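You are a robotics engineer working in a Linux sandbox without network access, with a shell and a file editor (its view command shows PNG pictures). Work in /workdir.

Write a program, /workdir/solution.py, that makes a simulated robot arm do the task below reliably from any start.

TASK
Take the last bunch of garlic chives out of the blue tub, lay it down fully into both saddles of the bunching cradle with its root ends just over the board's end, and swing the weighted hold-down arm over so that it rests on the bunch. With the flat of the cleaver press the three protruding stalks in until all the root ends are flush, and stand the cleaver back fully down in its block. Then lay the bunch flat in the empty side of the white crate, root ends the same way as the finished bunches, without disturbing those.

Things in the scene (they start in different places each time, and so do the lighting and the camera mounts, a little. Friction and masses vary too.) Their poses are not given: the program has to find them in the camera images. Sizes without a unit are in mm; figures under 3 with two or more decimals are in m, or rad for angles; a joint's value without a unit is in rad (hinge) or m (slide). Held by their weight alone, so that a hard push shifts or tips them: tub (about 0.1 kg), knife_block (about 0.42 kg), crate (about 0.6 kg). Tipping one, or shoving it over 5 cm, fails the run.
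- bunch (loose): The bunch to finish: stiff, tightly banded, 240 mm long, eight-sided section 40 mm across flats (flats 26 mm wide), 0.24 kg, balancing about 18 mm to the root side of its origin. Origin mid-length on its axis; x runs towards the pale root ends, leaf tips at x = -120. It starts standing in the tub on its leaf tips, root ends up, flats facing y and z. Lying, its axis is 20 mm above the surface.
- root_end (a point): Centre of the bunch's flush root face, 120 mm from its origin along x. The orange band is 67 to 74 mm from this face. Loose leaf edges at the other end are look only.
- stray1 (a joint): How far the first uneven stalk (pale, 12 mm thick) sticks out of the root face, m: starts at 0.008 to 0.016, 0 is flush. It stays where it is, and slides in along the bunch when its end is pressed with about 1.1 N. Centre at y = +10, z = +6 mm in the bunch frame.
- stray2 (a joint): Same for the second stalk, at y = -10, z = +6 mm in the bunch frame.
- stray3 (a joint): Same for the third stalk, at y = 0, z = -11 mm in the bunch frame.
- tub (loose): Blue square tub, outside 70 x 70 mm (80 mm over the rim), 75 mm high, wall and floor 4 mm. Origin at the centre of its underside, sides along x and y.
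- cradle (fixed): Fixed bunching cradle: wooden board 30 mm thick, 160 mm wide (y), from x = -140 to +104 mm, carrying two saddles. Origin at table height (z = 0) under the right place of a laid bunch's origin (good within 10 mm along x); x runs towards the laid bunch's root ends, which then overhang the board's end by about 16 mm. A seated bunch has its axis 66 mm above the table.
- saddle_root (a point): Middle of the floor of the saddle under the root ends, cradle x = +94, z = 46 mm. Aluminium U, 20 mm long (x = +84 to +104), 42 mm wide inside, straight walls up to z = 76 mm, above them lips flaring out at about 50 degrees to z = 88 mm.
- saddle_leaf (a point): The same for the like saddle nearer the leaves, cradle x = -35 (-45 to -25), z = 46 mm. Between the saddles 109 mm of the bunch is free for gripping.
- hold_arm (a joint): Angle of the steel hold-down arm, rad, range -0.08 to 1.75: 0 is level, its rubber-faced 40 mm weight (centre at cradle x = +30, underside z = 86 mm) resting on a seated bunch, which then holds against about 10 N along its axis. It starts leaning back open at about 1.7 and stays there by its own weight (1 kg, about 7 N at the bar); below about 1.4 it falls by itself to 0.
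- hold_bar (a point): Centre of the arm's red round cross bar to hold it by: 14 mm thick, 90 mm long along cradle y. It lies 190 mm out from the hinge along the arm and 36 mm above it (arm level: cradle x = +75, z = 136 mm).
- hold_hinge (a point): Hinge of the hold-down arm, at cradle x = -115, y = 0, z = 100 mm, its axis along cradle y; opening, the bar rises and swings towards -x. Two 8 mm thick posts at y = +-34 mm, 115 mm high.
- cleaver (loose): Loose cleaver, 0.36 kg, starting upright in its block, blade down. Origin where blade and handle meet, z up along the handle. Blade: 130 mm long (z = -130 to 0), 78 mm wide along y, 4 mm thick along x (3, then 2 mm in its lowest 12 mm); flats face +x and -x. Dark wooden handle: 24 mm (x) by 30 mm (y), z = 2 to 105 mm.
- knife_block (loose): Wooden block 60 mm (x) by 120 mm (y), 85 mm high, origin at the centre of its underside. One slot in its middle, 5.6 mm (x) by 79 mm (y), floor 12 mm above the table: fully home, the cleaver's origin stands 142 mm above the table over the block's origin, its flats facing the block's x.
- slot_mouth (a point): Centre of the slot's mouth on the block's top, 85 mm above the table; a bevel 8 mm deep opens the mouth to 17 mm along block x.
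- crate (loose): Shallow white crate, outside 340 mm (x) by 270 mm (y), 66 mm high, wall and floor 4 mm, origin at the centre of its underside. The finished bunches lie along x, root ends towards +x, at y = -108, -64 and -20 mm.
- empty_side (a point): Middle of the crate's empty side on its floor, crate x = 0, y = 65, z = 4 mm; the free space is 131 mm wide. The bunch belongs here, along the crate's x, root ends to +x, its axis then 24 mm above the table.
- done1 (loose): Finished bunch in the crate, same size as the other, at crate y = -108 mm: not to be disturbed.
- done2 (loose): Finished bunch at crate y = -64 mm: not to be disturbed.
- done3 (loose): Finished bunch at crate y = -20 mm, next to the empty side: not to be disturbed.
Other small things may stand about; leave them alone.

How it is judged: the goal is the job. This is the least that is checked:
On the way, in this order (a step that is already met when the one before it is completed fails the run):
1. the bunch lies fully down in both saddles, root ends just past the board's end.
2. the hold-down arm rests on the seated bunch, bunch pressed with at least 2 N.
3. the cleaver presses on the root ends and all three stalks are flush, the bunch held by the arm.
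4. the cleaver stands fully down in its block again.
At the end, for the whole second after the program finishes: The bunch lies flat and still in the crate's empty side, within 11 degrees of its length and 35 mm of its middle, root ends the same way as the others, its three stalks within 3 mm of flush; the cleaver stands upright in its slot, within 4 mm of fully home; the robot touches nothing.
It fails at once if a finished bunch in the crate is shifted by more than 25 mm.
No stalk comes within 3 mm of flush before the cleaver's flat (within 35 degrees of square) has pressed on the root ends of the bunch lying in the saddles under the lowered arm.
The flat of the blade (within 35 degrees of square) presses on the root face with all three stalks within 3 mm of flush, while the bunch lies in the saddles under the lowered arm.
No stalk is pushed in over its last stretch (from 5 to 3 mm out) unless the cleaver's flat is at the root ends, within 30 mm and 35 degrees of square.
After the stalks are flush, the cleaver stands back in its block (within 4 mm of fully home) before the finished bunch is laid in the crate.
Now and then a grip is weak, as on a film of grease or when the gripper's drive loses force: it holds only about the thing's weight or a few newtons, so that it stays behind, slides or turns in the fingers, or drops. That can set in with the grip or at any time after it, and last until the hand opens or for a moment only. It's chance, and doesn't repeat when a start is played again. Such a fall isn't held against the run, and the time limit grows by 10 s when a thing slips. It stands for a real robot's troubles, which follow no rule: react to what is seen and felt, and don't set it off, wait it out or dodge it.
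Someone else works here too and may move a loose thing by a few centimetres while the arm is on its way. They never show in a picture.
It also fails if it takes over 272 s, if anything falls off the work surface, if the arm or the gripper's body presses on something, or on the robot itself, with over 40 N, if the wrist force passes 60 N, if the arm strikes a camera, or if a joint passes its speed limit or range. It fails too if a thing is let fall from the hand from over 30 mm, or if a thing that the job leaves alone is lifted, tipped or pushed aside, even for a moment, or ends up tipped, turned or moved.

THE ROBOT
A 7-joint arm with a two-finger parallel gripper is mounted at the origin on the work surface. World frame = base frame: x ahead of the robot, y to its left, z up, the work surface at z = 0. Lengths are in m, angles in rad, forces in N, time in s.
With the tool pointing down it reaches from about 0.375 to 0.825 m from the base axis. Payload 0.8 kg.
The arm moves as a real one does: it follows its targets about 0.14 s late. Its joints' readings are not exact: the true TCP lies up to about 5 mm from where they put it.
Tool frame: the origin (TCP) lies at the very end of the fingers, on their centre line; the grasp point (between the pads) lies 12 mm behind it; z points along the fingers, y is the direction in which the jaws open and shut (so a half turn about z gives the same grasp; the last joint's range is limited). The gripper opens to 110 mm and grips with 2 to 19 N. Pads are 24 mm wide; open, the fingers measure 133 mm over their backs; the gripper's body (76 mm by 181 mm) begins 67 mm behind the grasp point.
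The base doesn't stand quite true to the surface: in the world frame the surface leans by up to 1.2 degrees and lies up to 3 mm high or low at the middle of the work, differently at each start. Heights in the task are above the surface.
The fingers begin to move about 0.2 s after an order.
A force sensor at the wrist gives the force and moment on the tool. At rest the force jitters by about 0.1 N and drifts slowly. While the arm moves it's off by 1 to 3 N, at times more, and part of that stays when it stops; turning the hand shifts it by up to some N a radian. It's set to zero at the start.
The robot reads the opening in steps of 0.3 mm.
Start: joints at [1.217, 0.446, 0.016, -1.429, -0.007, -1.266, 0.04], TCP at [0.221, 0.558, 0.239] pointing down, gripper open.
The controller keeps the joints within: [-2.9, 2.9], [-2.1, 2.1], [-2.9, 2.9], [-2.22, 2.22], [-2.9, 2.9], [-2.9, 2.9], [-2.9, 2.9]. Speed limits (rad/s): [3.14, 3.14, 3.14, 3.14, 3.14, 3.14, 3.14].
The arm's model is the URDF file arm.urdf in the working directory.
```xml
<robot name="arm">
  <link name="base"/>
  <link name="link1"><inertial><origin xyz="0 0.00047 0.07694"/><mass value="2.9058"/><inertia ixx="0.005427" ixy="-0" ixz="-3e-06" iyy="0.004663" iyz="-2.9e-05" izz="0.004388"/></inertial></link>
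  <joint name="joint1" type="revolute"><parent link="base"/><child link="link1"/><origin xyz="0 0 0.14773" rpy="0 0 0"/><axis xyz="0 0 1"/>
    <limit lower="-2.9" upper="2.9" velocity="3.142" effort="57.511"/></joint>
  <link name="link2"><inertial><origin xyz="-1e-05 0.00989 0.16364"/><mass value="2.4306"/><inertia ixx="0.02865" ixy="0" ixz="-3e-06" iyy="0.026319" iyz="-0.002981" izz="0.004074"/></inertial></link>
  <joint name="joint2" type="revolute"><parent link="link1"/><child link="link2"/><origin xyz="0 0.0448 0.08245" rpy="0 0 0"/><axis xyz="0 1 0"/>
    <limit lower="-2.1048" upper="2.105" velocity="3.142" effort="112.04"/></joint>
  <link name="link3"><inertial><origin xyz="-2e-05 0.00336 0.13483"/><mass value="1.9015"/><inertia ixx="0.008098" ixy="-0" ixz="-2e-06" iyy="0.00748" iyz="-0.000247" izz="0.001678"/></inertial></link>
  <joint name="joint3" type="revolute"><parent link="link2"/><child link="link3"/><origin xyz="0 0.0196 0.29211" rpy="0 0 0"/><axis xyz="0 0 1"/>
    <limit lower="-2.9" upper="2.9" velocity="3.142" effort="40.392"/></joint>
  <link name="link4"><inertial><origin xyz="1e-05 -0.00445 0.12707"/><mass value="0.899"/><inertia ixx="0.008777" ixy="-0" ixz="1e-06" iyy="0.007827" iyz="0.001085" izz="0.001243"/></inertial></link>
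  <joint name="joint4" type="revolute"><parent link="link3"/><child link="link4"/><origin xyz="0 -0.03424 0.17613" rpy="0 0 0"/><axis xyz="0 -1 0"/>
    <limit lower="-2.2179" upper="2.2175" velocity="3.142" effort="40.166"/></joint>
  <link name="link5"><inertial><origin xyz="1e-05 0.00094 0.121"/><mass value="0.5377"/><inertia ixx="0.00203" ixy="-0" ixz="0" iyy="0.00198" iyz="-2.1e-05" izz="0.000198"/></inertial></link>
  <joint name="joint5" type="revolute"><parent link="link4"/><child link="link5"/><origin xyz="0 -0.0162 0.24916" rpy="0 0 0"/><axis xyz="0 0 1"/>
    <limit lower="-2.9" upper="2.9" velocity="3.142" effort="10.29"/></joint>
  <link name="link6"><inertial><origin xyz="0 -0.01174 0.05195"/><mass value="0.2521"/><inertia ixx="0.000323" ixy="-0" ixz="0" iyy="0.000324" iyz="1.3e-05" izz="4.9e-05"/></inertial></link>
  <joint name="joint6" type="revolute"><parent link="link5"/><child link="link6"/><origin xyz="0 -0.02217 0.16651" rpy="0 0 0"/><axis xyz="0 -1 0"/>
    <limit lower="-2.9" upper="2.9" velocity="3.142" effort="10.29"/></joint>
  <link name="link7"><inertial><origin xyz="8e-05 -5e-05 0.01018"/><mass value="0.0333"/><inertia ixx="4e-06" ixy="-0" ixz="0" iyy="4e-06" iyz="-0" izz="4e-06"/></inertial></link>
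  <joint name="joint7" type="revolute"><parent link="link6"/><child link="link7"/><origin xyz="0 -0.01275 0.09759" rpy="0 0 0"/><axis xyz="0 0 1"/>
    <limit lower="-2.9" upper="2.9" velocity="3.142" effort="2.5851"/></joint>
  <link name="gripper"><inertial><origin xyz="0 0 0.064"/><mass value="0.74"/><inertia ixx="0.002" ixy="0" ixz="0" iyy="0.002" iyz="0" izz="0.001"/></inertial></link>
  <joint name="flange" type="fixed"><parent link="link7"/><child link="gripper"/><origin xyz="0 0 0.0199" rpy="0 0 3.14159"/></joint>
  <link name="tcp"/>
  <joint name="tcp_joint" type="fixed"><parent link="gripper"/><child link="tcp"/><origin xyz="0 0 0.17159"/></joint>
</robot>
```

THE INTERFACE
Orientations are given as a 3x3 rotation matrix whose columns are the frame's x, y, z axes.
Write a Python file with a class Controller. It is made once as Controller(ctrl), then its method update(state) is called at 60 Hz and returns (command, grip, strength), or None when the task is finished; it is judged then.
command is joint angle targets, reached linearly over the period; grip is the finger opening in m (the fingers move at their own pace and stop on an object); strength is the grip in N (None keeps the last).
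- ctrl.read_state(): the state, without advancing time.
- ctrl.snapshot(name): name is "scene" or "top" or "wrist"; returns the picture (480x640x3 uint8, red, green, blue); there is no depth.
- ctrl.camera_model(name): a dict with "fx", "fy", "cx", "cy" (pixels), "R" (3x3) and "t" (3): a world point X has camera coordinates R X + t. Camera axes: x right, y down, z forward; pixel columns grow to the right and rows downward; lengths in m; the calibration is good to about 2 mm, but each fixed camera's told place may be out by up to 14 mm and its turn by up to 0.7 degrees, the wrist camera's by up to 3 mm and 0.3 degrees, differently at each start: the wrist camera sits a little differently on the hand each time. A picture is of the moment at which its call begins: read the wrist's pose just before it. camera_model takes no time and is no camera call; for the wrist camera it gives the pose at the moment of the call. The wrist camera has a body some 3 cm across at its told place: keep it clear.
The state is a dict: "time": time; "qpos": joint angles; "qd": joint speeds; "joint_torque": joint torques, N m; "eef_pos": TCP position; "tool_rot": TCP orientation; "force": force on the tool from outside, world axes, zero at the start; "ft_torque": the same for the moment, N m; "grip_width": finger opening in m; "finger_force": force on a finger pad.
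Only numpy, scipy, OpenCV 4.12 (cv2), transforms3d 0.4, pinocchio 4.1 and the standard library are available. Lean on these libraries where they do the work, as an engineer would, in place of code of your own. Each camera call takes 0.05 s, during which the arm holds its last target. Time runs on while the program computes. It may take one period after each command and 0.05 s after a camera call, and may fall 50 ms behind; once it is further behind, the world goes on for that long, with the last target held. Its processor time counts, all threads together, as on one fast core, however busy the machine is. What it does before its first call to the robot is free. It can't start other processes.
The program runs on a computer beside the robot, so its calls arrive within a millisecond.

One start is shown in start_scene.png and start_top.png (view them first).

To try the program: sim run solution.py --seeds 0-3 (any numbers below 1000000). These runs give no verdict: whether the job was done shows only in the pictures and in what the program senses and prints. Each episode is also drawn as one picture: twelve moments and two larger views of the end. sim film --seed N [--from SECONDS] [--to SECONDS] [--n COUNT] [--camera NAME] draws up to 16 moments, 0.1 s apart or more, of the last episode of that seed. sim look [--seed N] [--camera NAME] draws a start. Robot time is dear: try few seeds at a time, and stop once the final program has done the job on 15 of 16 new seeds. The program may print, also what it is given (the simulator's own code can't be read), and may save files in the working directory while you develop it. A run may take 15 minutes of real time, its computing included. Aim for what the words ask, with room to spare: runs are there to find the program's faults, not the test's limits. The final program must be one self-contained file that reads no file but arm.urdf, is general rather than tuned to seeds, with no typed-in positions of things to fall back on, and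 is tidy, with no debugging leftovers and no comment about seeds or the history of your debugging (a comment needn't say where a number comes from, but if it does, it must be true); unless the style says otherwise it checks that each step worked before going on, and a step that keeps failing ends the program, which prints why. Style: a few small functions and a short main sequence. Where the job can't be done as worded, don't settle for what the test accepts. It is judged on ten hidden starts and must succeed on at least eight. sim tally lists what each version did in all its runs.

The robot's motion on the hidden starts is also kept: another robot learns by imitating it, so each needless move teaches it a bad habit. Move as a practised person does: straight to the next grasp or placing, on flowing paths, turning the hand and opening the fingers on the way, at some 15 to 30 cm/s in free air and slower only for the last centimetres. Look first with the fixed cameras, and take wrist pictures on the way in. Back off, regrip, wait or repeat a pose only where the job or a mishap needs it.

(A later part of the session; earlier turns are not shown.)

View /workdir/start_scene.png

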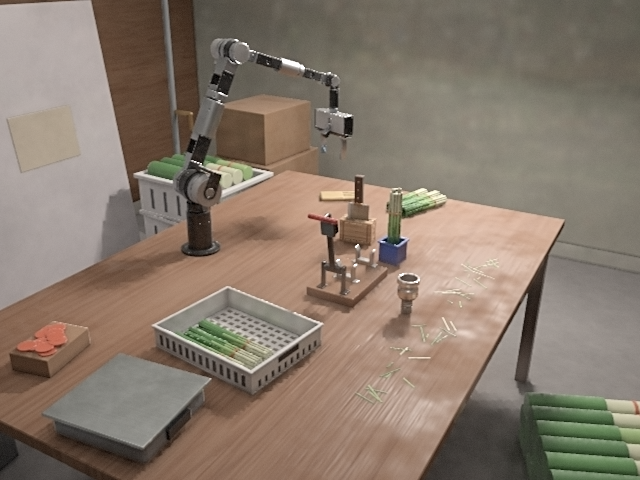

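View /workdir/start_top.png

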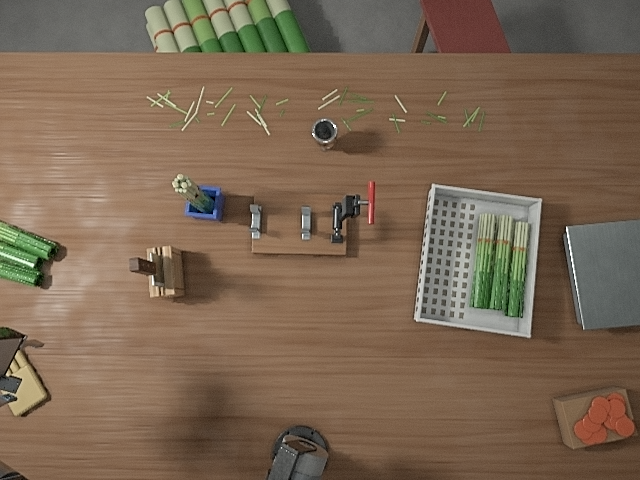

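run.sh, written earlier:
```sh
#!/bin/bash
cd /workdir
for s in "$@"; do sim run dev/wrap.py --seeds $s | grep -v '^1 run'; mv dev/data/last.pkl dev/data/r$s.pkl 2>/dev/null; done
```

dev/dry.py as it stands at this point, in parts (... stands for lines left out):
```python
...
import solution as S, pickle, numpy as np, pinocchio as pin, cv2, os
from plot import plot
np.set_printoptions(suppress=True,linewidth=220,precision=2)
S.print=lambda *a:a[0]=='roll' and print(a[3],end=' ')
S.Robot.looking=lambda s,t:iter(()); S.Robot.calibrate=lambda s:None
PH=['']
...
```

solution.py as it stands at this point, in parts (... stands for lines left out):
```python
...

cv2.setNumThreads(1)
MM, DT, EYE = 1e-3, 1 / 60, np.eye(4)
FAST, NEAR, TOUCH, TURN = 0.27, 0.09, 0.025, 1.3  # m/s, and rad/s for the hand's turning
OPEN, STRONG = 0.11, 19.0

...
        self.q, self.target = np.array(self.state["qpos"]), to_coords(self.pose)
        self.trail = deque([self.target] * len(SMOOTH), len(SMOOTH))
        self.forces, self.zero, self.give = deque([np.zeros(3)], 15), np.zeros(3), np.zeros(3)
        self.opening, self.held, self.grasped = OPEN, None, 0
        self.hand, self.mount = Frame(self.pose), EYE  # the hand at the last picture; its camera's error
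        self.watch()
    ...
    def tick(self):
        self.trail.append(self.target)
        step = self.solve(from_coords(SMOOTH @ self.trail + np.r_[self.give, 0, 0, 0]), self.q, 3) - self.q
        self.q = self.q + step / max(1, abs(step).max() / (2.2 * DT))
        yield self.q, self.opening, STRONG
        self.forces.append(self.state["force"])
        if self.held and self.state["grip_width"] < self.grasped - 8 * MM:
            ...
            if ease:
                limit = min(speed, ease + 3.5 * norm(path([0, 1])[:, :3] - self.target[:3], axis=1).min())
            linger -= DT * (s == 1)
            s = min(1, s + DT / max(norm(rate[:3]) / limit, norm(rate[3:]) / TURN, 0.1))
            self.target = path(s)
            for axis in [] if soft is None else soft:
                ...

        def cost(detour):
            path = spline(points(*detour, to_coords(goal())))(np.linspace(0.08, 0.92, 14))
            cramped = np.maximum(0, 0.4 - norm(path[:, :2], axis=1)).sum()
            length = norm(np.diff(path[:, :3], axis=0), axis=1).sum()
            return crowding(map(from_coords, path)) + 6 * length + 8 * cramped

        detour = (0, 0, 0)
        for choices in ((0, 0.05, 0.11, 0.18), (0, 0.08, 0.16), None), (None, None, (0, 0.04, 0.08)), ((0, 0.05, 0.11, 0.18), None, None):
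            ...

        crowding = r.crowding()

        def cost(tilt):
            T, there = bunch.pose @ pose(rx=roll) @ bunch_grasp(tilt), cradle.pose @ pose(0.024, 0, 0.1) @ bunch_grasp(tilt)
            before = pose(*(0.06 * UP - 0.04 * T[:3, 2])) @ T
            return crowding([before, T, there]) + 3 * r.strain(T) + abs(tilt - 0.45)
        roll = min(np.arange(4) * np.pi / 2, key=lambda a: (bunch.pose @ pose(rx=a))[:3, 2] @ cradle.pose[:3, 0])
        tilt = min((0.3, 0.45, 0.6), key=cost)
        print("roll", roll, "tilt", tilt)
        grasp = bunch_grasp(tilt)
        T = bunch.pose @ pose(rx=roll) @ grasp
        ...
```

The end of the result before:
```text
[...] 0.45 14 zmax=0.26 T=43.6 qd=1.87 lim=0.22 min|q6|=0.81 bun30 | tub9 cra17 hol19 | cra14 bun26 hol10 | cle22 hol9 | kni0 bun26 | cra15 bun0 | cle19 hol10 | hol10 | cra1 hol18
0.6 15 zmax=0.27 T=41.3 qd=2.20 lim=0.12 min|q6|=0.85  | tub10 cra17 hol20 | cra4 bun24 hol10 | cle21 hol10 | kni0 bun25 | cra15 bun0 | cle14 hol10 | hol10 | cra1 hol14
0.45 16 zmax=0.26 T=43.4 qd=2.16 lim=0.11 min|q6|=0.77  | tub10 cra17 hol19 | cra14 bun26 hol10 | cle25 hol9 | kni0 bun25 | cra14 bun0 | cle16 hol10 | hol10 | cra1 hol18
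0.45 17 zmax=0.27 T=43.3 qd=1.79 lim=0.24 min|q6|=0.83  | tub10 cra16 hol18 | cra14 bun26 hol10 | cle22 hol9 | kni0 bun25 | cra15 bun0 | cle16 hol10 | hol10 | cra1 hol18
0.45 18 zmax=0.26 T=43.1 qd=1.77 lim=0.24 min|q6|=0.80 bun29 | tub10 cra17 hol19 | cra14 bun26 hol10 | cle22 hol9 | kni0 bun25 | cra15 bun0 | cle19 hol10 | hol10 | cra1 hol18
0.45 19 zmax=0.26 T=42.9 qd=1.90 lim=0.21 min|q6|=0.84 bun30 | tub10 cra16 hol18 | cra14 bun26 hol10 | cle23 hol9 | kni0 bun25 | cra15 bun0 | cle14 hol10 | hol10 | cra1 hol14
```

```bash
cd /workdir; python3 - <<'E'
s=open('solution.py').read()
a='''            cramped = np.maximum(0, 0.4 - norm(path[:, :2], axis=1)).sum()
            length = norm(np.diff(path[:, :3], axis=0), axis=1).sum()
            return crowding(map(from_coords, path)) + 6 * length + 8 * cramped
'''
b='''            poses, length = [from_coords(c) for c in path], norm(np.diff(path[:, :3], axis=0), axis=1).sum()
            cramped = sum(max(0, 0.5 - norm(apply(T, WRIST) - SHOULDER)) for T in poses)
            return crowding(poses) + 6 * length + 10 * cramped
'''
assert a in s
s=s.replace(a,b).replace("SMOOTH = ","SHOULDER, WRIST = np.array([0, 0, 0.23]), np.array([0, 0, -0.289])  # in the base and the tool frame\nSMOOTH = ").replace("(0.3, 0.45, 0.6)","(0.35, 0.48)").replace("0.025, 1.3 ","0.025, 1.15 ")
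open('solution.py','w').write(s)
E
OMP_NUM_THREADS=1 python3 dev/dry.py 0 1 8 9 10 12 15 16 5
```

View /workdir/m.png

```text
0.48 0 zmax=0.34 T=41.4 qd=2.01 lim=0.32 min|q6|=0.80  | tub9 cra16 hol18 | cra12 bun25 hol10 | cle22 hol10 | kni0 bun25 | cra15 bun0 | cle19 hol10 | hol10 | cra1 hol18
0.35 1 zmax=0.39 T=43.6 qd=1.71 lim=0.34 min|q6|=0.82  | tub10 cra15 hol17 | cra18 bun28 hol10 | cle21 hol9 | kni0 bun25 | cra16 bun0 | cle16 hol10 | hol10 | cra1 hol18
0.48 8 zmax=0.39 T=42.5 qd=2.20 lim=0.07 min|q6|=0.80  | tub10 cra16 cle28 hol18 | cra12 bun25 hol10 | cle22 hol10 | kni0 bun25 | cra16 bun0 | cle14 hol10 | hol10 | cra1 hol18
0.35 9 zmax=0.39 T=43.8 qd=1.75 lim=0.36 min|q6|=0.86  | tub10 cra15 hol17 | cra18 bun28 hol10 | cle23 hol9 | kni0 bun25 | cra14 bun0 | cle19 hol10 | hol10 | cra1 hol18
0.48 10 zmax=0.39 T=42.0 qd=2.06 lim=0.15 min|q6|=0.82  | tub9 cra16 hol18 | cra12 bun25 hol10 | cle23 hol10 | kni0 bun25 | cra14 bun0 | cle19 hol10 | hol10 | cra1 hol18
0.35 12 zmax=0.30 T=44.3 qd=1.55 lim=0.36 min|q6|=0.85  | tub10 cra16 hol18 | cra18 bun28 hol10 | cle25 hol9 | tub23 kni0 bun25 | cra15 bun0 | cle19 hol10 | hol10 | cra1 hol18
0.48 15 zmax=0.39 T=41.7 qd=2.06 lim=0.17 min|q6|=0.86  | tub9 cra17 hol19 | cra12 bun25 hol10 | cle22 hol10 | kni0 bun25 | cra14 bun0 | cle19 hol10 | hol10 | cra1 hol14
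0.35 16 zmax=0.39 T=43.8 qd=1.70 lim=0.28 min|q6|=0.81  | tub10 cra16 hol18 | cra18 bun28 hol10 | cle21 hol9 | kni0 bun25 | cra16 bun0 | cle14 hol10 | hol10 | cra1 hol18
0.48 5 zmax=0.39 T=42.0 qd=2.20 lim=0.05 min|q6|=0.73  | tub10 cra17 hol19 | cra12 bun25 hol10 | cle21 hol10 | kni0 bun25 | cra16 bun0 | cle14 hol10 | hol10 | cra1 hol18
```

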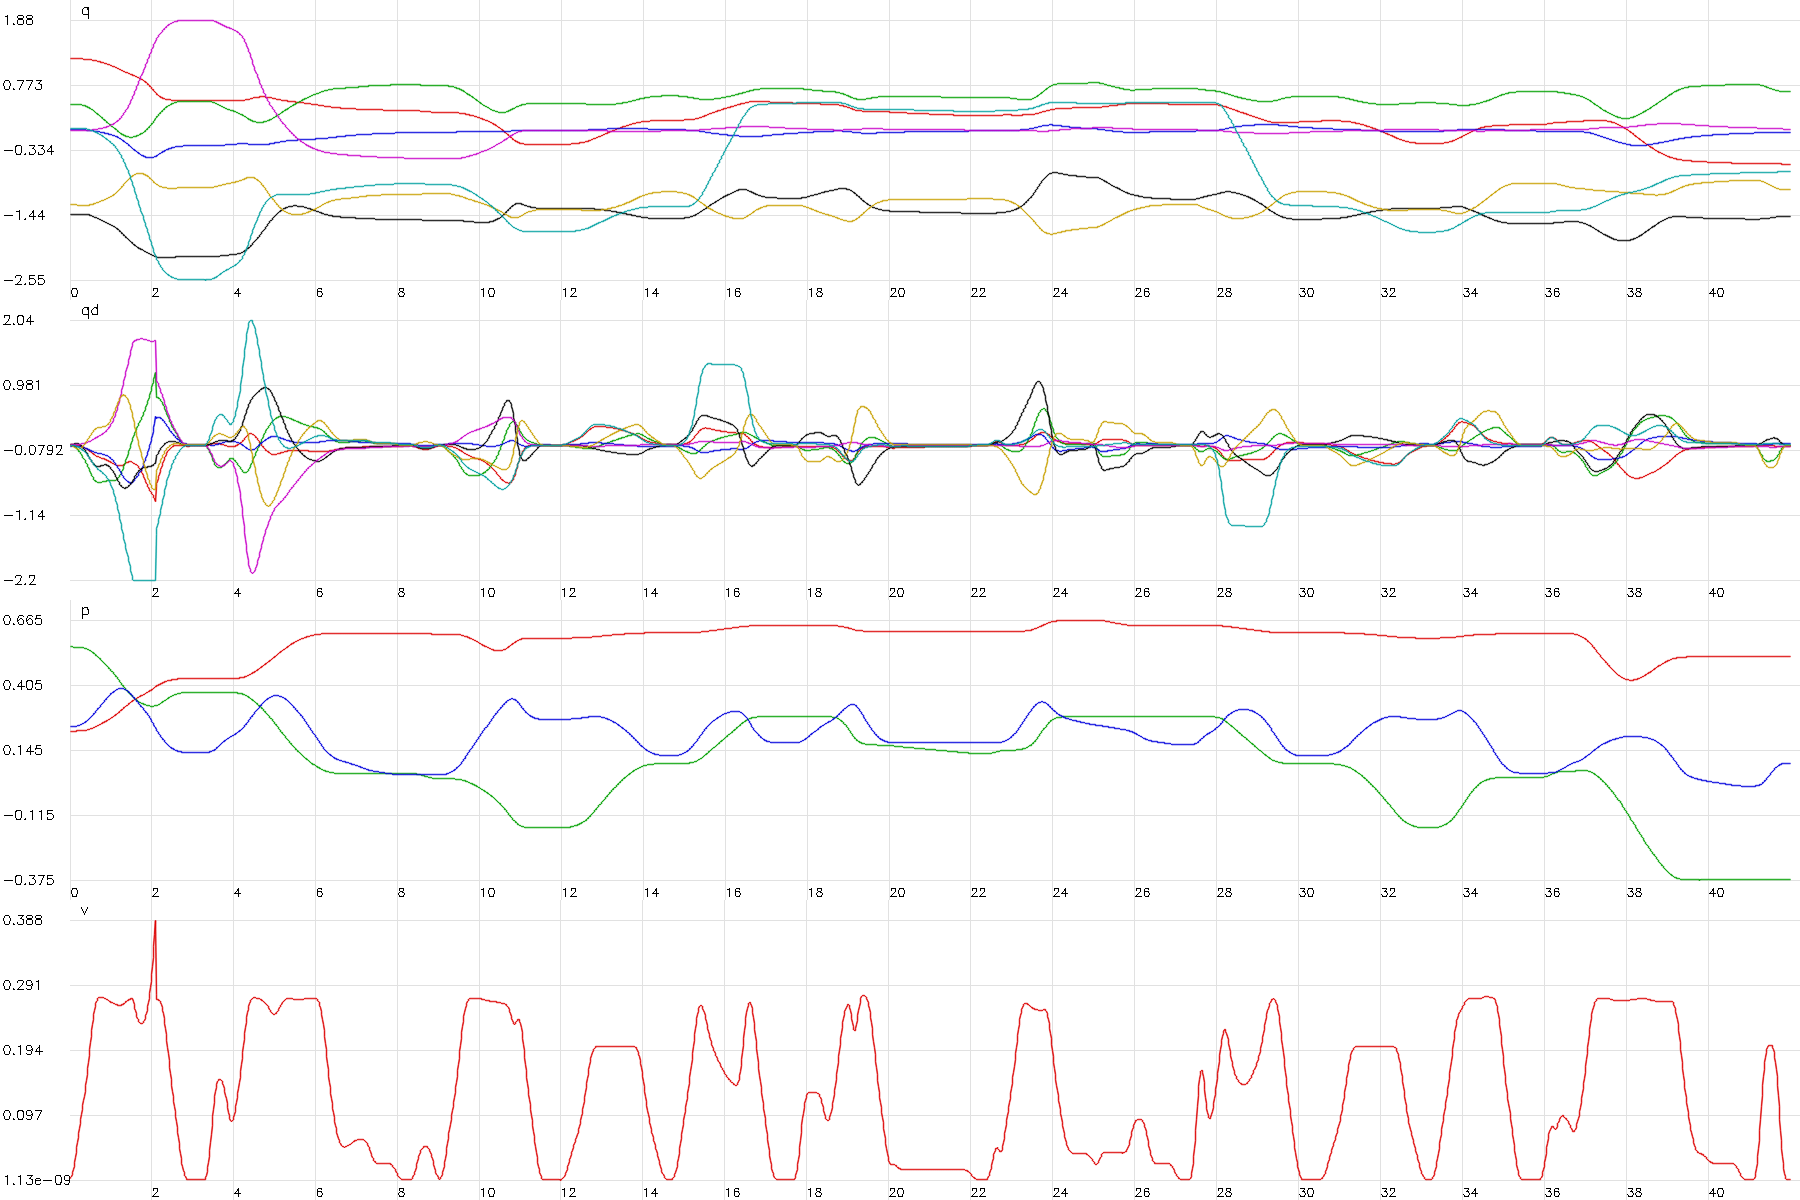

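```bash
cd /workdir; cat > dev/ed.py <<'E'
class Ed:
    def __init__(s,f='/workdir/solution.py'): s.f=f; s.s=open(f).read()
    def rep(s,a,b):
        assert a in s.s,a
        s.s=s.s.replace(a,b)
    def between(s,a,b,new):
        i=s.s.index(a); j=s.s.index(b,i) if b else len(s.s); s.s=s.s[:i]+new+s.s[j:]
    def save(s): open(s.f,'w').write(s.s)
E
python3 - <<'E'
import sys; sys.path.insert(0,'dev')
from ed import Ed
e=Ed()
e.rep("""        self.q = self.q + step / max(1, abs(step).max() / (2.2 * DT))
""","""        self.q = self.q + step / max(1, abs(step).max() / (2.3 * DT))
        self.pace += 0.2 * (np.clip(2.4 - abs(step).max() / DT, 0.3, 1) - self.pace)
""")
e.rep("s + DT / max","s + self.pace * DT / max")
e.rep("self.opening, self.held, self.grasped = OPEN, None, 0","self.opening, self.held, self.grasped, self.pace = OPEN, None, 0, 1")
e.rep("        def cost(tilt):\n","        def cost(option):\n            roll, tilt = option\n")
e.rep("3 * r.strain(T) + abs(tilt - 0.45)","3 * r.strain(T) + abs(tilt - 0.45) + norm((to_coords(T) - to_coords(there))[3:])")
e.between("        roll = min(np.arange","        print(\"roll","        roll, tilt = min(product(np.arange(4) * np.pi / 2, (0.35, 0.48)), key=cost)\n")
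e.rep("0.025, 1.15 ","0.025, 1.3 ")
e.save()
e=Ed('dev/dry.py'); e.rep("print(a[3],end=' ')","print(round(a[1],1),a[3],end=' ')"); e.save()
E
OMP_NUM_THREADS=1 python3 dev/dry.py $(seq 0 19); echo '{}' > dev/cfg.json; dev/run.sh 0
```

```text
1.6 0.48 0 zmax=0.34 T=41.6 qd=1.76 lim=0.32 min|q6|=0.80  | tub9 cra17 hol19 | cra12 bun25 hol10 | cle24 hol10 | kni0 bun25 | cra16 bun0 | cle14 hol10 | hol10 | cra1 hol18
1.6 0.35 1 zmax=0.39 T=43.5 qd=1.65 lim=0.34 min|q6|=0.82  | tub10 cra16 hol18 | cra18 bun28 hol10 | cle21 hol9 | kni0 bun25 | cra16 bun0 | cle16 hol10 | hol10 | cra1 hol18
1.6 0.35 2 zmax=0.39 T=44.1 qd=1.63 lim=0.39 min|q6|=0.87  | tub9 cra16 hol17 | cra18 bun28 hol10 | cle24 hol9 | kni0 bun25 | cra15 bun0 | cle19 hol10 | hol10 | cra1 hol18
1.6 0.48 3 zmax=0.34 T=42.6 qd=1.73 lim=0.30 min|q6|=0.83  | tub9 cra17 hol19 | cra12 bun25 hol10 | cle22 hol10 | kni0 bun25 | cra15 bun0 | cle14 hol10 | hol10 | cra1 hol18
1.6 0.48 4 zmax=0.34 T=41.8 qd=1.76 lim=0.32 min|q6|=0.82  | tub9 cra16 hol18 | cra12 bun25 hol10 | cle24 hol10 | kni0 bun25 | cra16 bun0 | cle19 hol10 | hol10 | cra1 hol18
0.0 0.48 5 zmax=0.28 T=42.0 qd=2.26 lim=0.18 min|q6|=0.85  | tub9 cra16 hol18 | cra12 bun25 hol10 | cle22 hol10 | kni0 bun25 | cra15 bun0 | cle19 hol10 | hol10 | cra1 hol18
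1.6 0.35 6 zmax=0.39 T=43.8 qd=1.67 lim=0.32 min|q6|=0.87  | tub10 cra16 hol18 | cra18 bun28 hol10 | cle24 hol9 | kni0 bun26 | cra15 bun0 | cle16 hol10 | hol10 | cra1 hol18
1.6 0.35 7 zmax=0.39 T=43.1 qd=1.65 lim=0.31 min|q6|=0.84 bun26 hol17 | tub10 cra16 hol18 | cra18 bun28 hol10 | cle22 hol9 | kni0 bun25 | cra14 bun0 | cle14 hol10 | hol10 | cra1 hol18
0.0 0.48 8 zmax=0.28 T=42.6 qd=2.20 lim=0.14 min|q6|=0.82  | tub9 cra16 cle28 hol18 | cra12 bun25 hol10 | cle25 hol10 | kni0 bun25 | cra14 bun0 | cle16 hol10 | hol10 | cra1 hol18
1.6 0.35 9 zmax=0.39 T=43.8 qd=1.70 lim=0.36 min|q6|=0.86  | tub10 cra16 hol18 | cra18 bun28 hol10 | cle23 hol9 | kni0 bun25 | cra14 bun0 | cle19 hol10 | hol10 | cra1 hol18
3.1 0.48 10 zmax=0.34 T=41.9 qd=1.68 lim=0.34 min|q6|=0.82 cle21 | tub9 cra16 cle25 hol19 | cra12 bun25 hol10 | cle26 hol10 | kni0 bun25 | cra16 bun0 | cle16 hol10 | hol10 | cra1 hol18
1.6 0.48 11 zmax=0.34 T=42.0 qd=1.65 lim=0.37 min|q6|=0.82 cle23 | tub9 cra16 hol18 | cra12 bun25 hol10 | cle22 hol10 | kni0 bun25 | cra15 bun0 | cle19 hol10 | hol10 | cra1 hol18
1.6 0.35 12 zmax=0.30 T=44.3 qd=1.67 lim=0.36 min|q6|=0.85  | tub10 cra16 hol18 | cra18 bun28 hol10 | cle23 hol9 | tub23 kni0 bun25 | cra14 bun0 | cle16 hol10 | hol10 | cra1 hol18
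1.6 0.48 13 zmax=0.34 T=41.7 qd=1.65 lim=0.38 min|q6|=0.89  | tub10 cra16 cle30 hol18 | cra12 bun25 hol10 | cle22 hol10 | kni0 bun25 | cra16 bun0 | cle14 hol10 | hol10 | cra1 hol18
1.6 0.35 14 zmax=0.39 T=44.1 qd=1.59 lim=0.36 min|q6|=0.81  | tub10 cra16 hol18 | cra18 bun28 hol10 | cle21 hol9 | kni0 bun26 | cra15 bun0 | cle19 hol10 | hol10 | cra1 hol18
3.1 0.48 15 zmax=0.33 T=41.6 qd=1.65 lim=0.34 min|q6|=0.86 cle30 | tub9 cra17 hol19 | cra12 bun25 hol10 | cle21 hol10 | kni0 bun25 | cra15 bun0 | cle14 hol10 | hol10 | cra1 hol14
1.6 0.35 16 zmax=0.39 T=43.9 qd=1.63 lim=0.28 min|q6|=0.81  | tub10 cra15 hol17 | cra18 bun28 hol10 | cle21 hol9 | kni0 bun25 | cra16 bun0 | cle14 hol10 | hol10 | cra1 hol18
1.6 0.35 17 zmax=0.30 T=43.3 qd=1.65 lim=0.31 min|q6|=0.83  | tub9 cra16 hol18 | cra18 bun28 hol10 | cle21 hol9 | kni0 bun25 | cra15 bun0 | cle16 hol10 | hol10 | cra1 hol18
1.6 0.48 18 zmax=0.31 T=43.1 qd=1.44 lim=0.28 min|q6|=0.80  | tub10 cra17 hol19 | cra12 bun25 hol10 | cle22 hol9 | kni0 bun25 | cra15 bun0 | cle19 hol10 | hol10 | cra1 hol18
1.6 0.35 19 zmax=0.39 T=43.4 qd=1.60 lim=0.32 min|q6|=0.84  | tub10 cra16 hol17 | cra18 bun28 hol10 | cle21 hol9 | kni0 bun25 | cra16 bun0 | cle16 hol10 | hol10 | cra1 hol14
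seed 0: ran (21.73 s, 1.28 s of it while the program computed)
  peaks (forces smoothed over 0.04 s; joint_speed as a share of its limit): {'wrist_N': 22.86, 'joint_speed': 0.54}
  printed:
    [0.0] roll 1.5707963267948966 tilt 0.48
    [9.0] down [21.69  1.24 99.11]
    [10.1] seated [ 3.64  0.   66.  ] 0
    [13.0] arm from 1.7420869820897913
    [16.1] arm [0. 0. 0. 0. 0. 0.] 0
    [20.4] Giving up: the cleaver slipped out of the fingers
seed 0 drawn, picture: /workdir/pics/film_26_0.png
```

View /workdir/pics/film_26_0.png

```bash
cd /workdir; python3 dev/an.py 0 fits; python3 dev/an.py 0 plot; python3 dev/an.py 0 pics 1 11
```

View /workdir/m.png

View /workdir/m2.png

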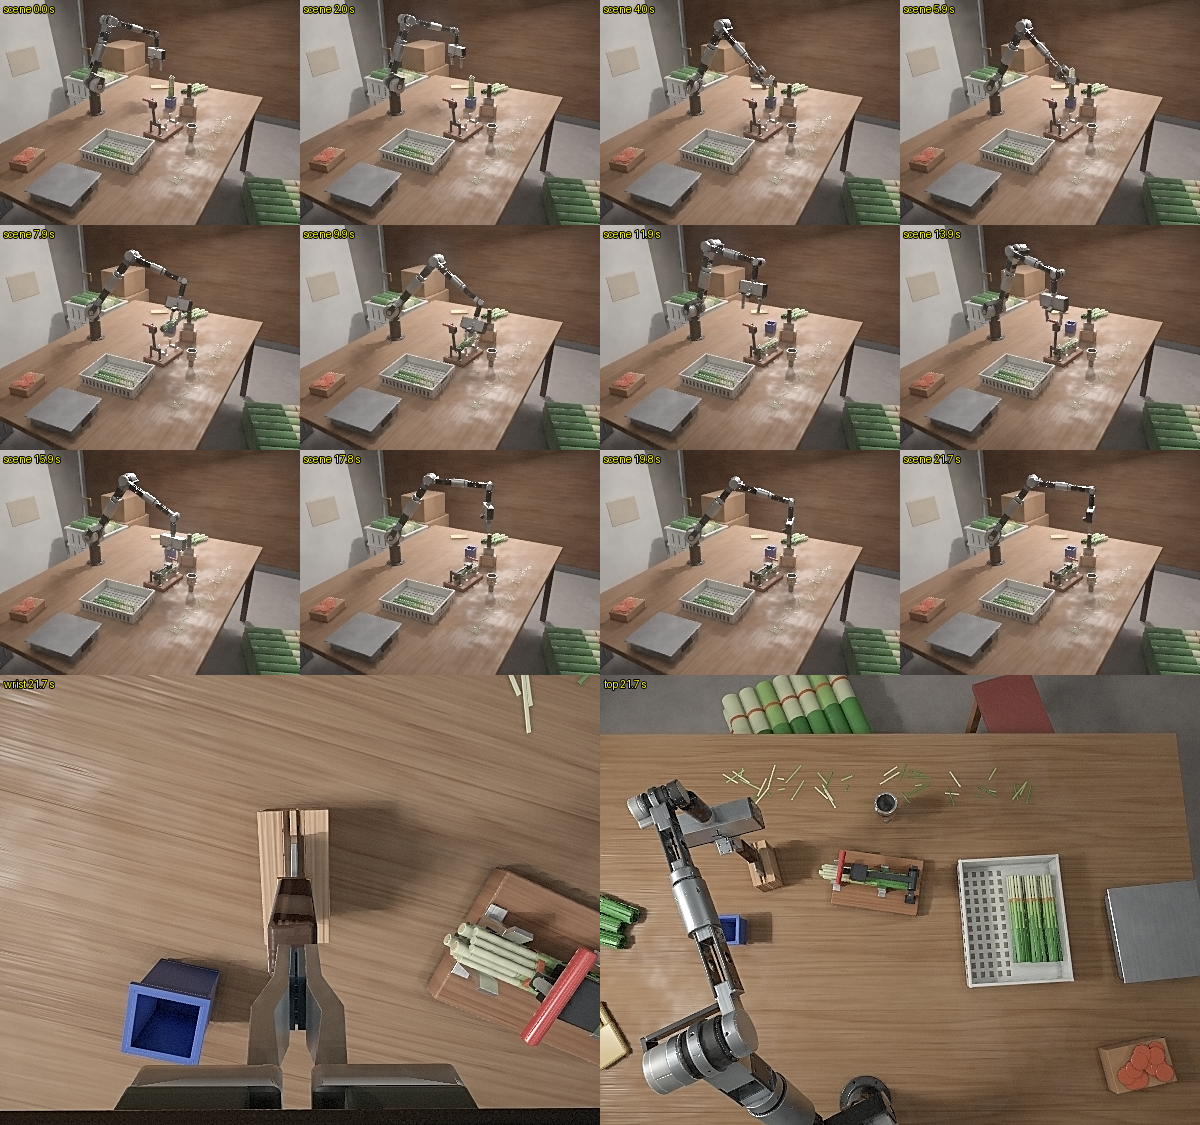

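```text
1.4 p2 tub      q=0.51 [455.  376.1   1.5   0.1   0.    2.9] [-13.8  -5.3   1.5   0.1   0.    3. ]
1.9 p3 tub      q=0.51 [454.9 376.6   2.    0.1   0.1   3.2] [-13.9  -4.9   2.    0.1   0.1   3.4]
2.4 p4 tub      q=0.55 [455.  376.7   0.8   0.2   0.    3.2] [-13.7  -4.7   0.8   0.2   0.    3.3]
10.0 p15 cradle   q=0.17 [607.9 -13.4   0.1   0.   -0.   81.5] [0. 0. 0. 0. 0. 0.]
10.1 p16 cradle   q=0.20 [607.9 -13.4   0.1   0.   -0.   81.5] [0. 0. 0. 0. 0. 0.]
10.6 p17 cradle   q=0.20 [607.9 -13.4   0.1   0.   -0.   81.5] [0. 0. 0. 0. 0. 0.]
11.1 p18 cradle   q=0.35 [599.3 -12.3   0.7  -0.1   0.   80.4] [-8.6  1.1  0.6 -0.  -0.1 -1.1]
11.6 p19 cradle   q=0.45 [596.9 -11.8  -0.3   0.2  -0.   81. ] [-11.    1.6  -0.4   0.    0.2  -0.4]
11.7 p19 hold-dow q=0.51 [ 579.3 -125.5   99.6  178.8  -80.2  -97.8] [-0.  -0.  -0.   0.   0.   0.1]
12.1 p20 cradle   q=0.48 [594.2  -9.7   2.9   0.3  -0.7  81.8] [-13.7   3.7   2.8   0.7   0.2   0.4]
12.2 p20 hold-dow q=0.49 [ 578.2 -124.9  101.4  178.3  -79.5  -96.5] [-0.1 -0.   0.1  0.   0.   0.1]
16.0 p21 cradle   q=0.30 [595.9 -11.3   0.7   0.2  -0.1  82.1] [-12.    2.1   0.6   0.1   0.2   0.7]
17.6 p25 knife bl q=0.39 [632.4 290.9  -1.3  -0.   -0.2 107.6] [-5.4 18.3 -1.4  0.  -0.2  6.3]
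17.7 p25 cleaver  q=0.47 [632.6 290.3 140.6  -0.   -0.3 107.5] [ 0.  -0.  -0.1 -0.  -0.1 -0.1]
18.1 p26 knife bl q=0.42 [633.1 290.3   0.5   0.   -0.3 106.7] [-6.  17.6  0.4  0.1 -0.2  5.3]
18.2 p26 cleaver  q=0.51 [633.5 289.1 142.4   0.   -0.7 106.6] [ 0.  -0.  -0.1 -0.  -0.4 -0.1]
20.0 p27 cleaver  q=0.52 [631.8 288.6 180.5   0.7  -0.9 106.7] [-0.4 -0.5 -0.   0.2 -0.1  0.5]
20.1 p27 cradle   q=0.39 [598.  -11.8  -0.3   0.1  -0.   82. ] [-9.9  1.5 -0.3  0.   0.1  0.5]
```

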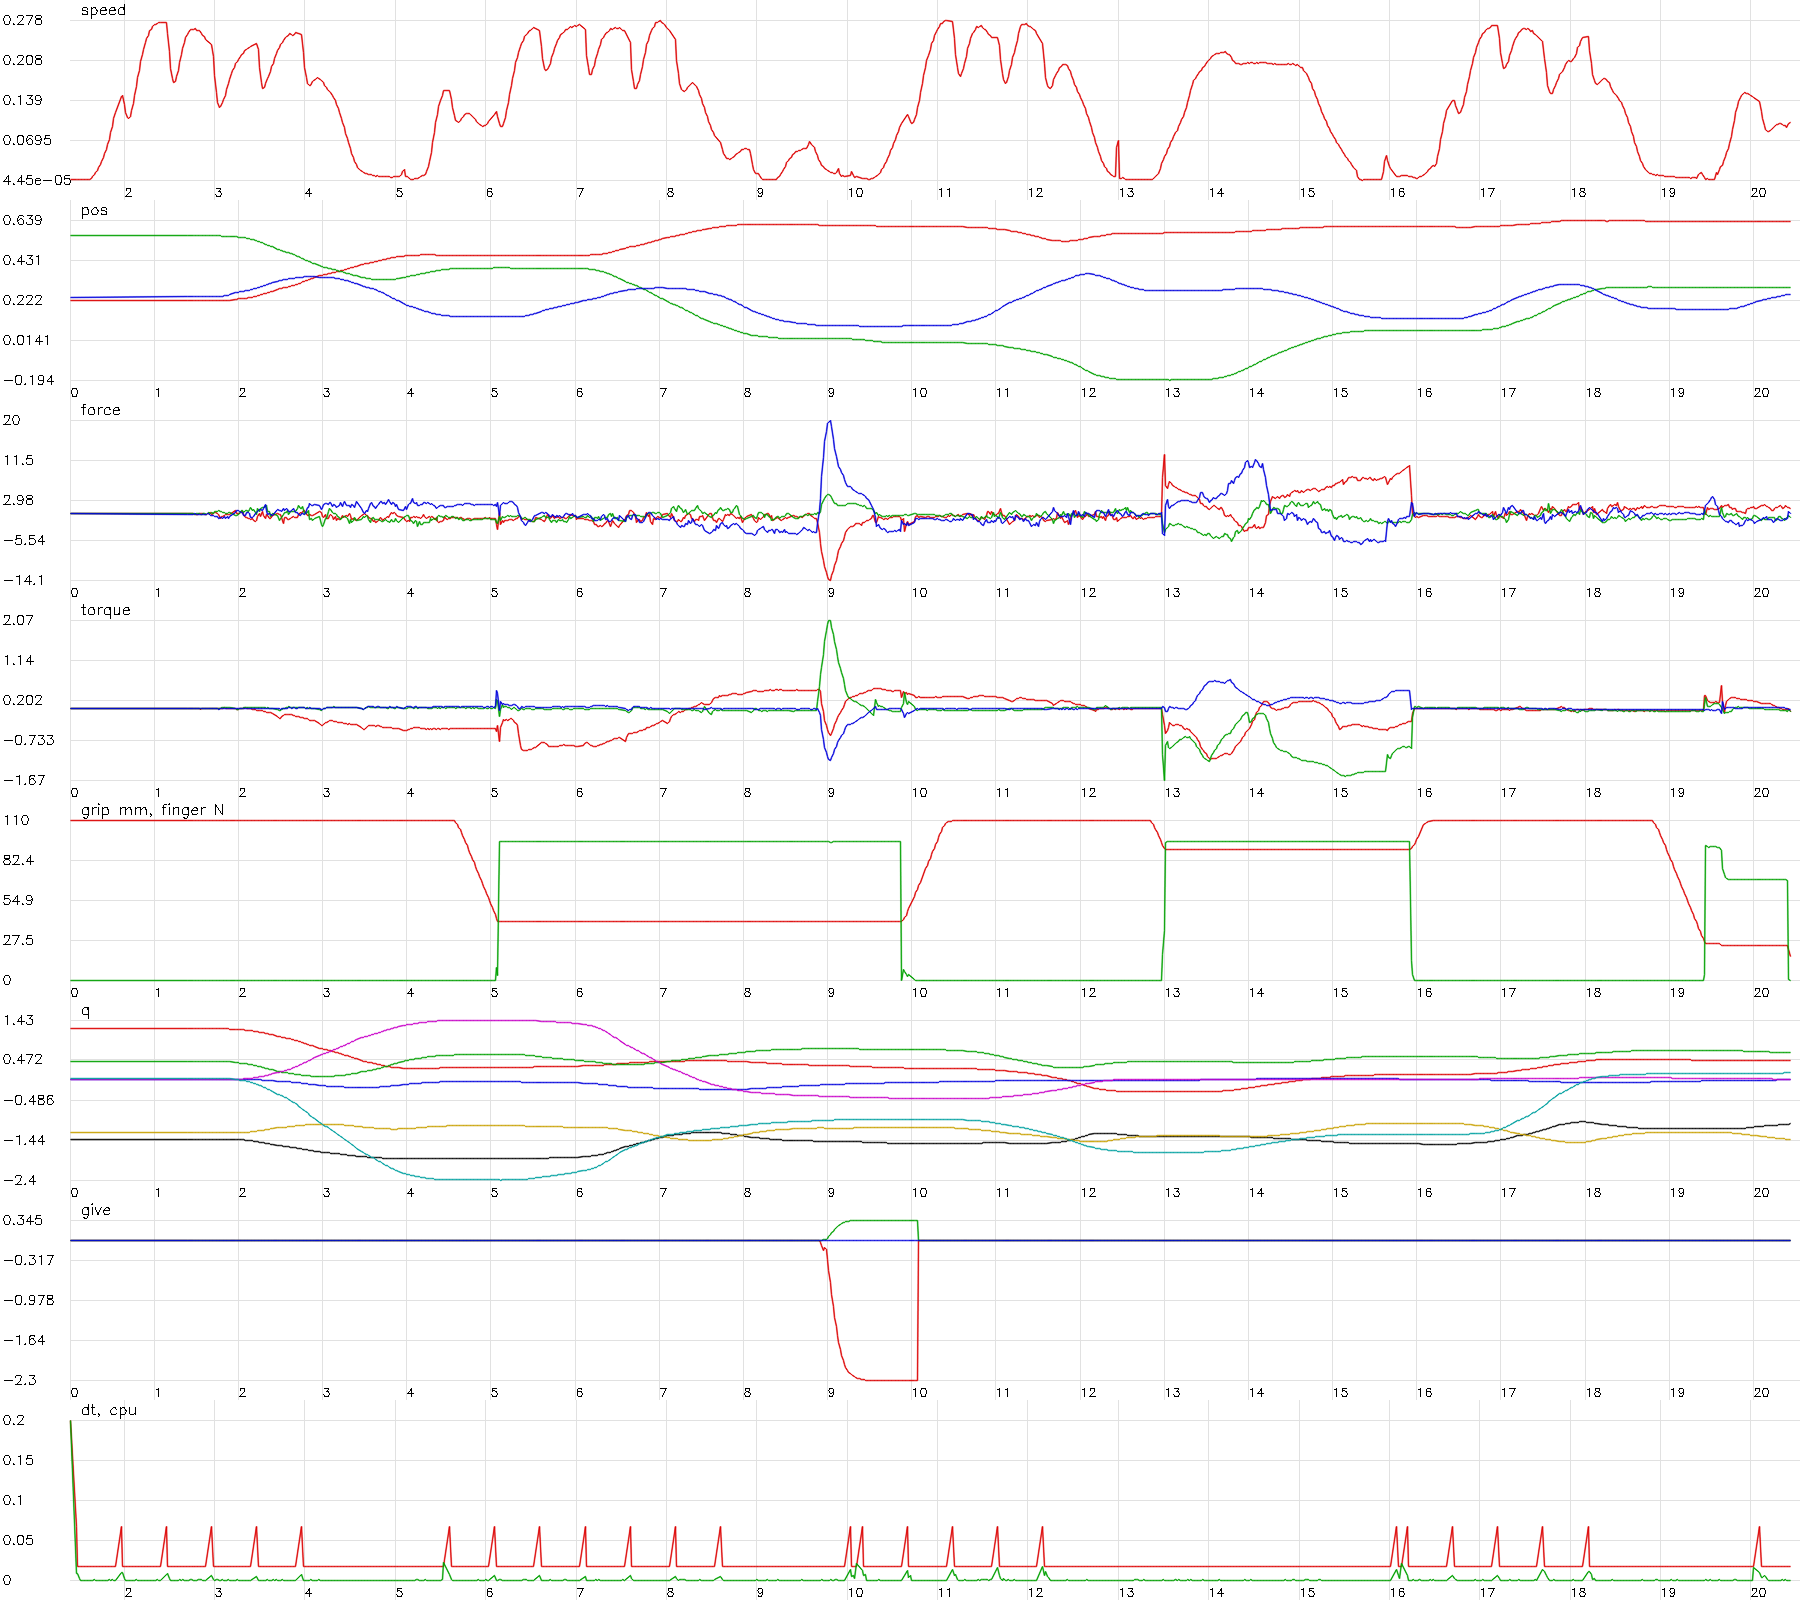

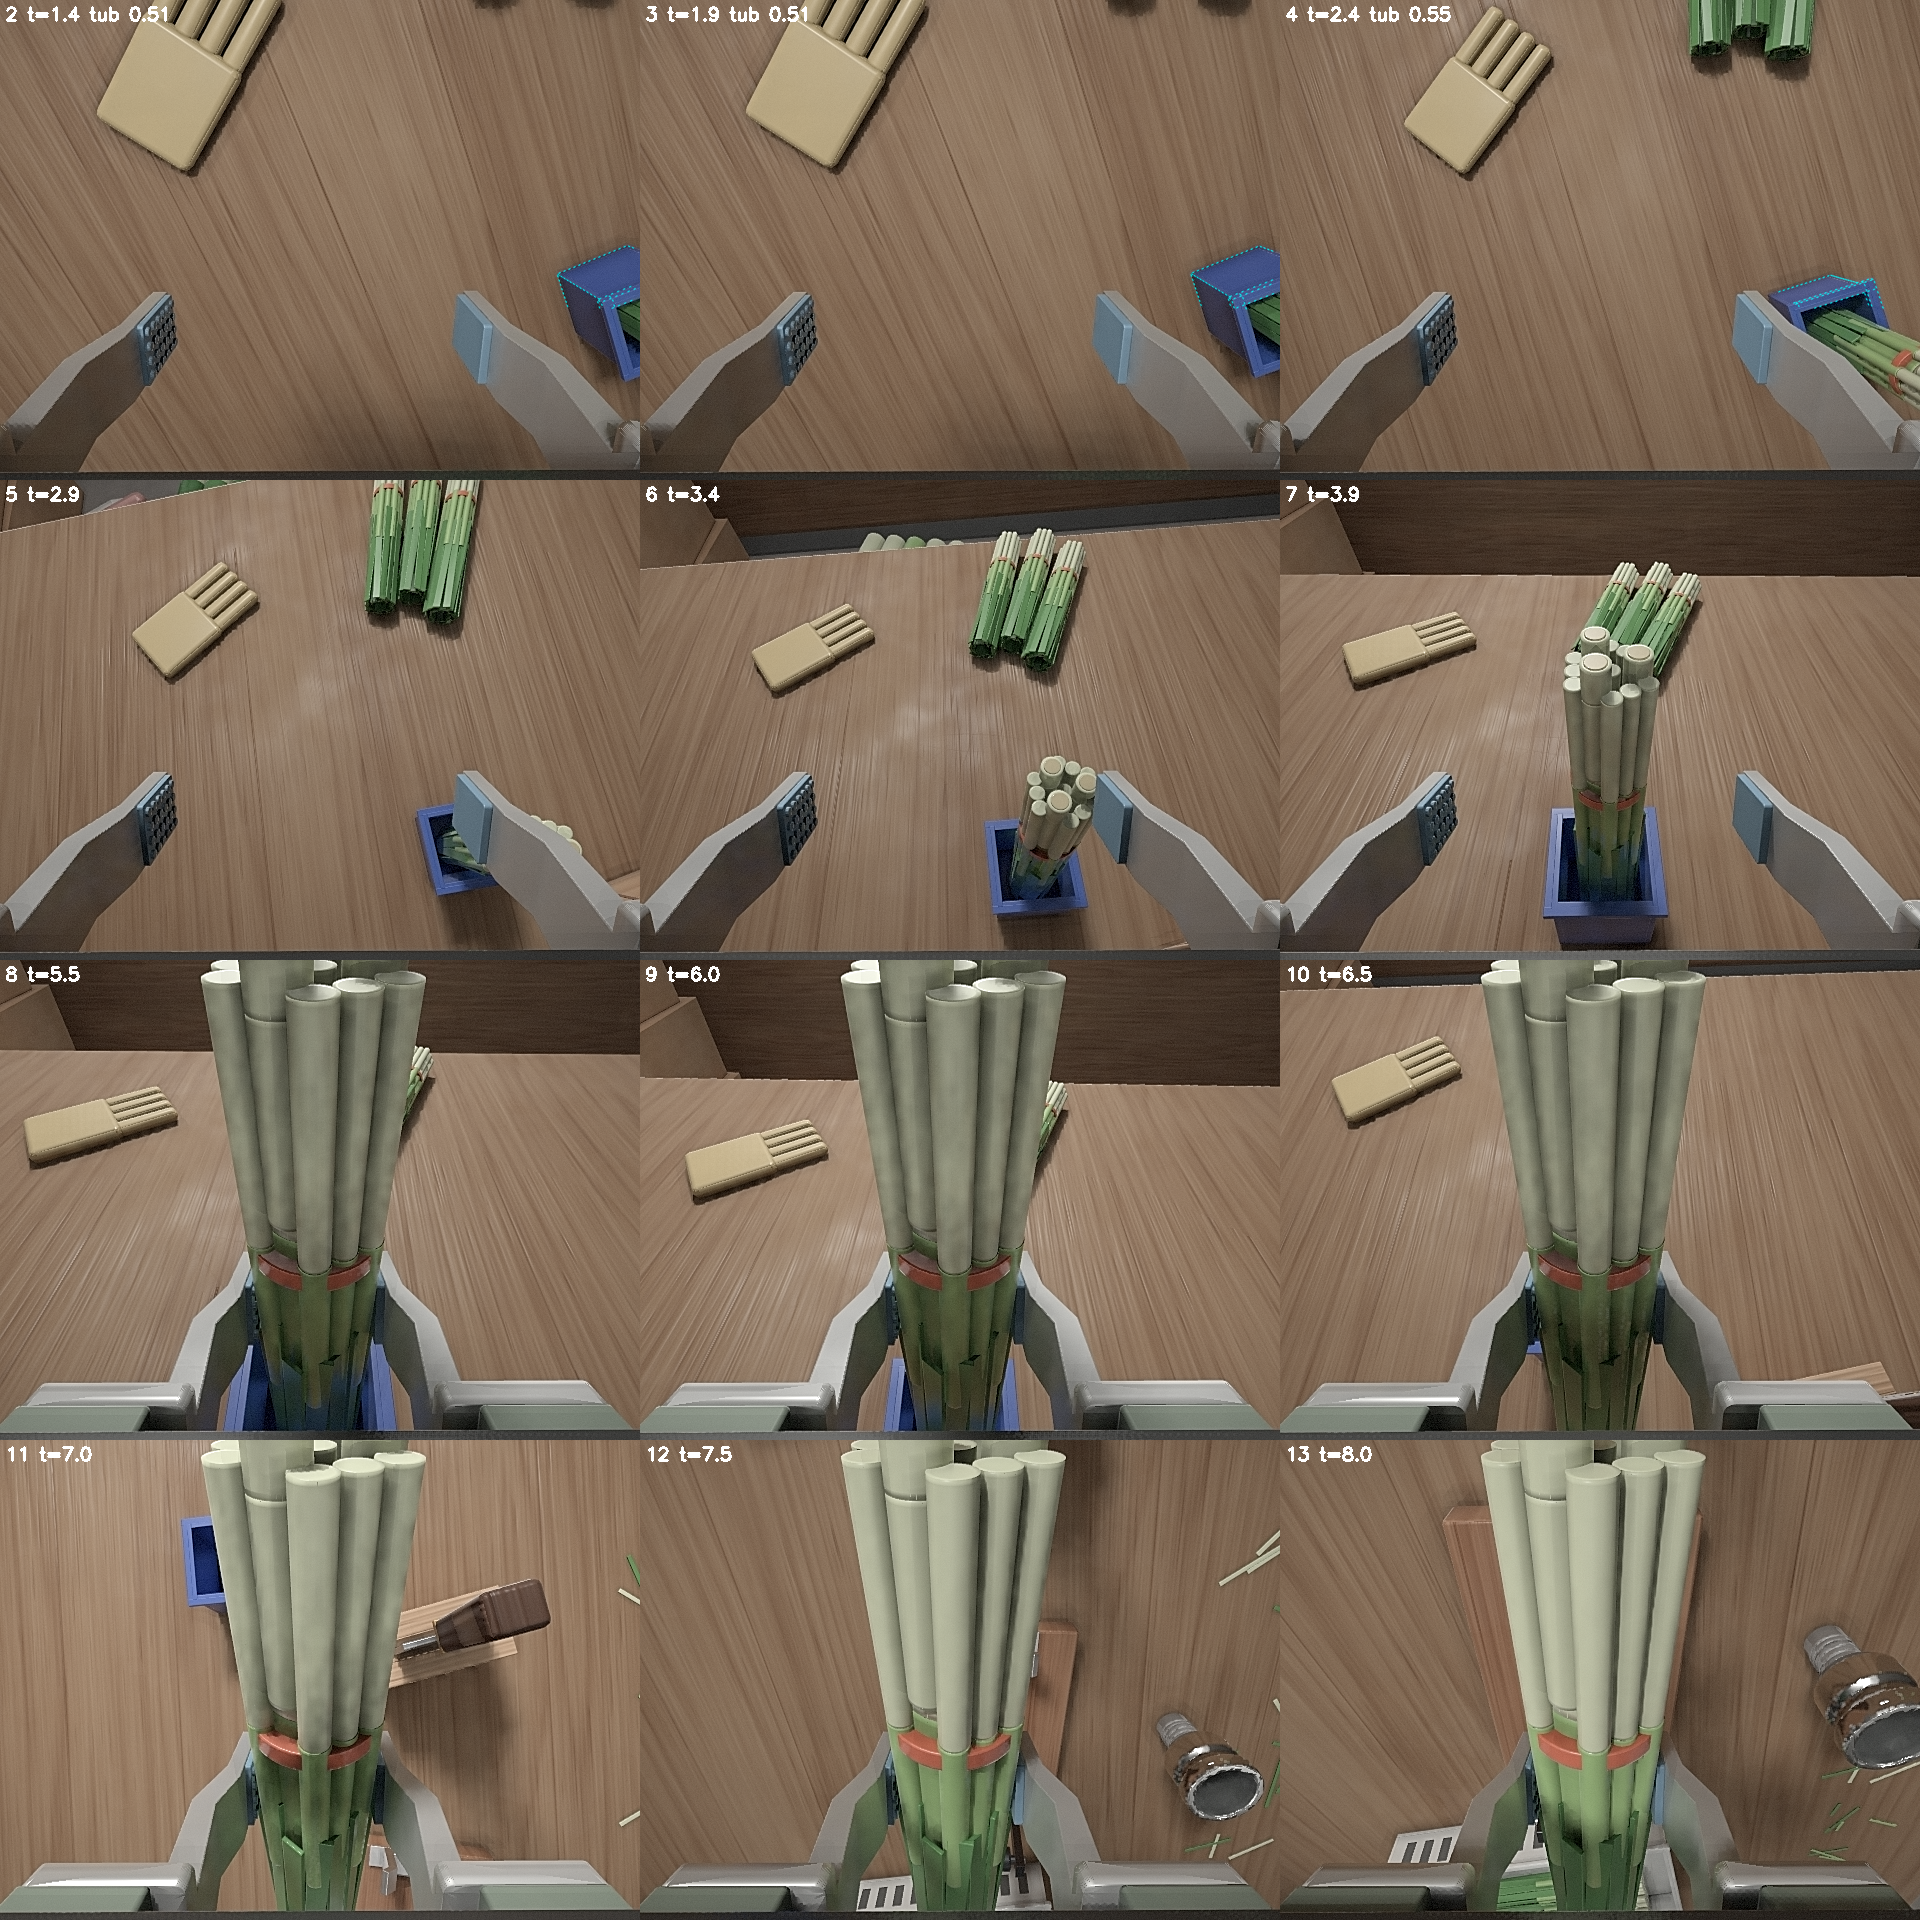

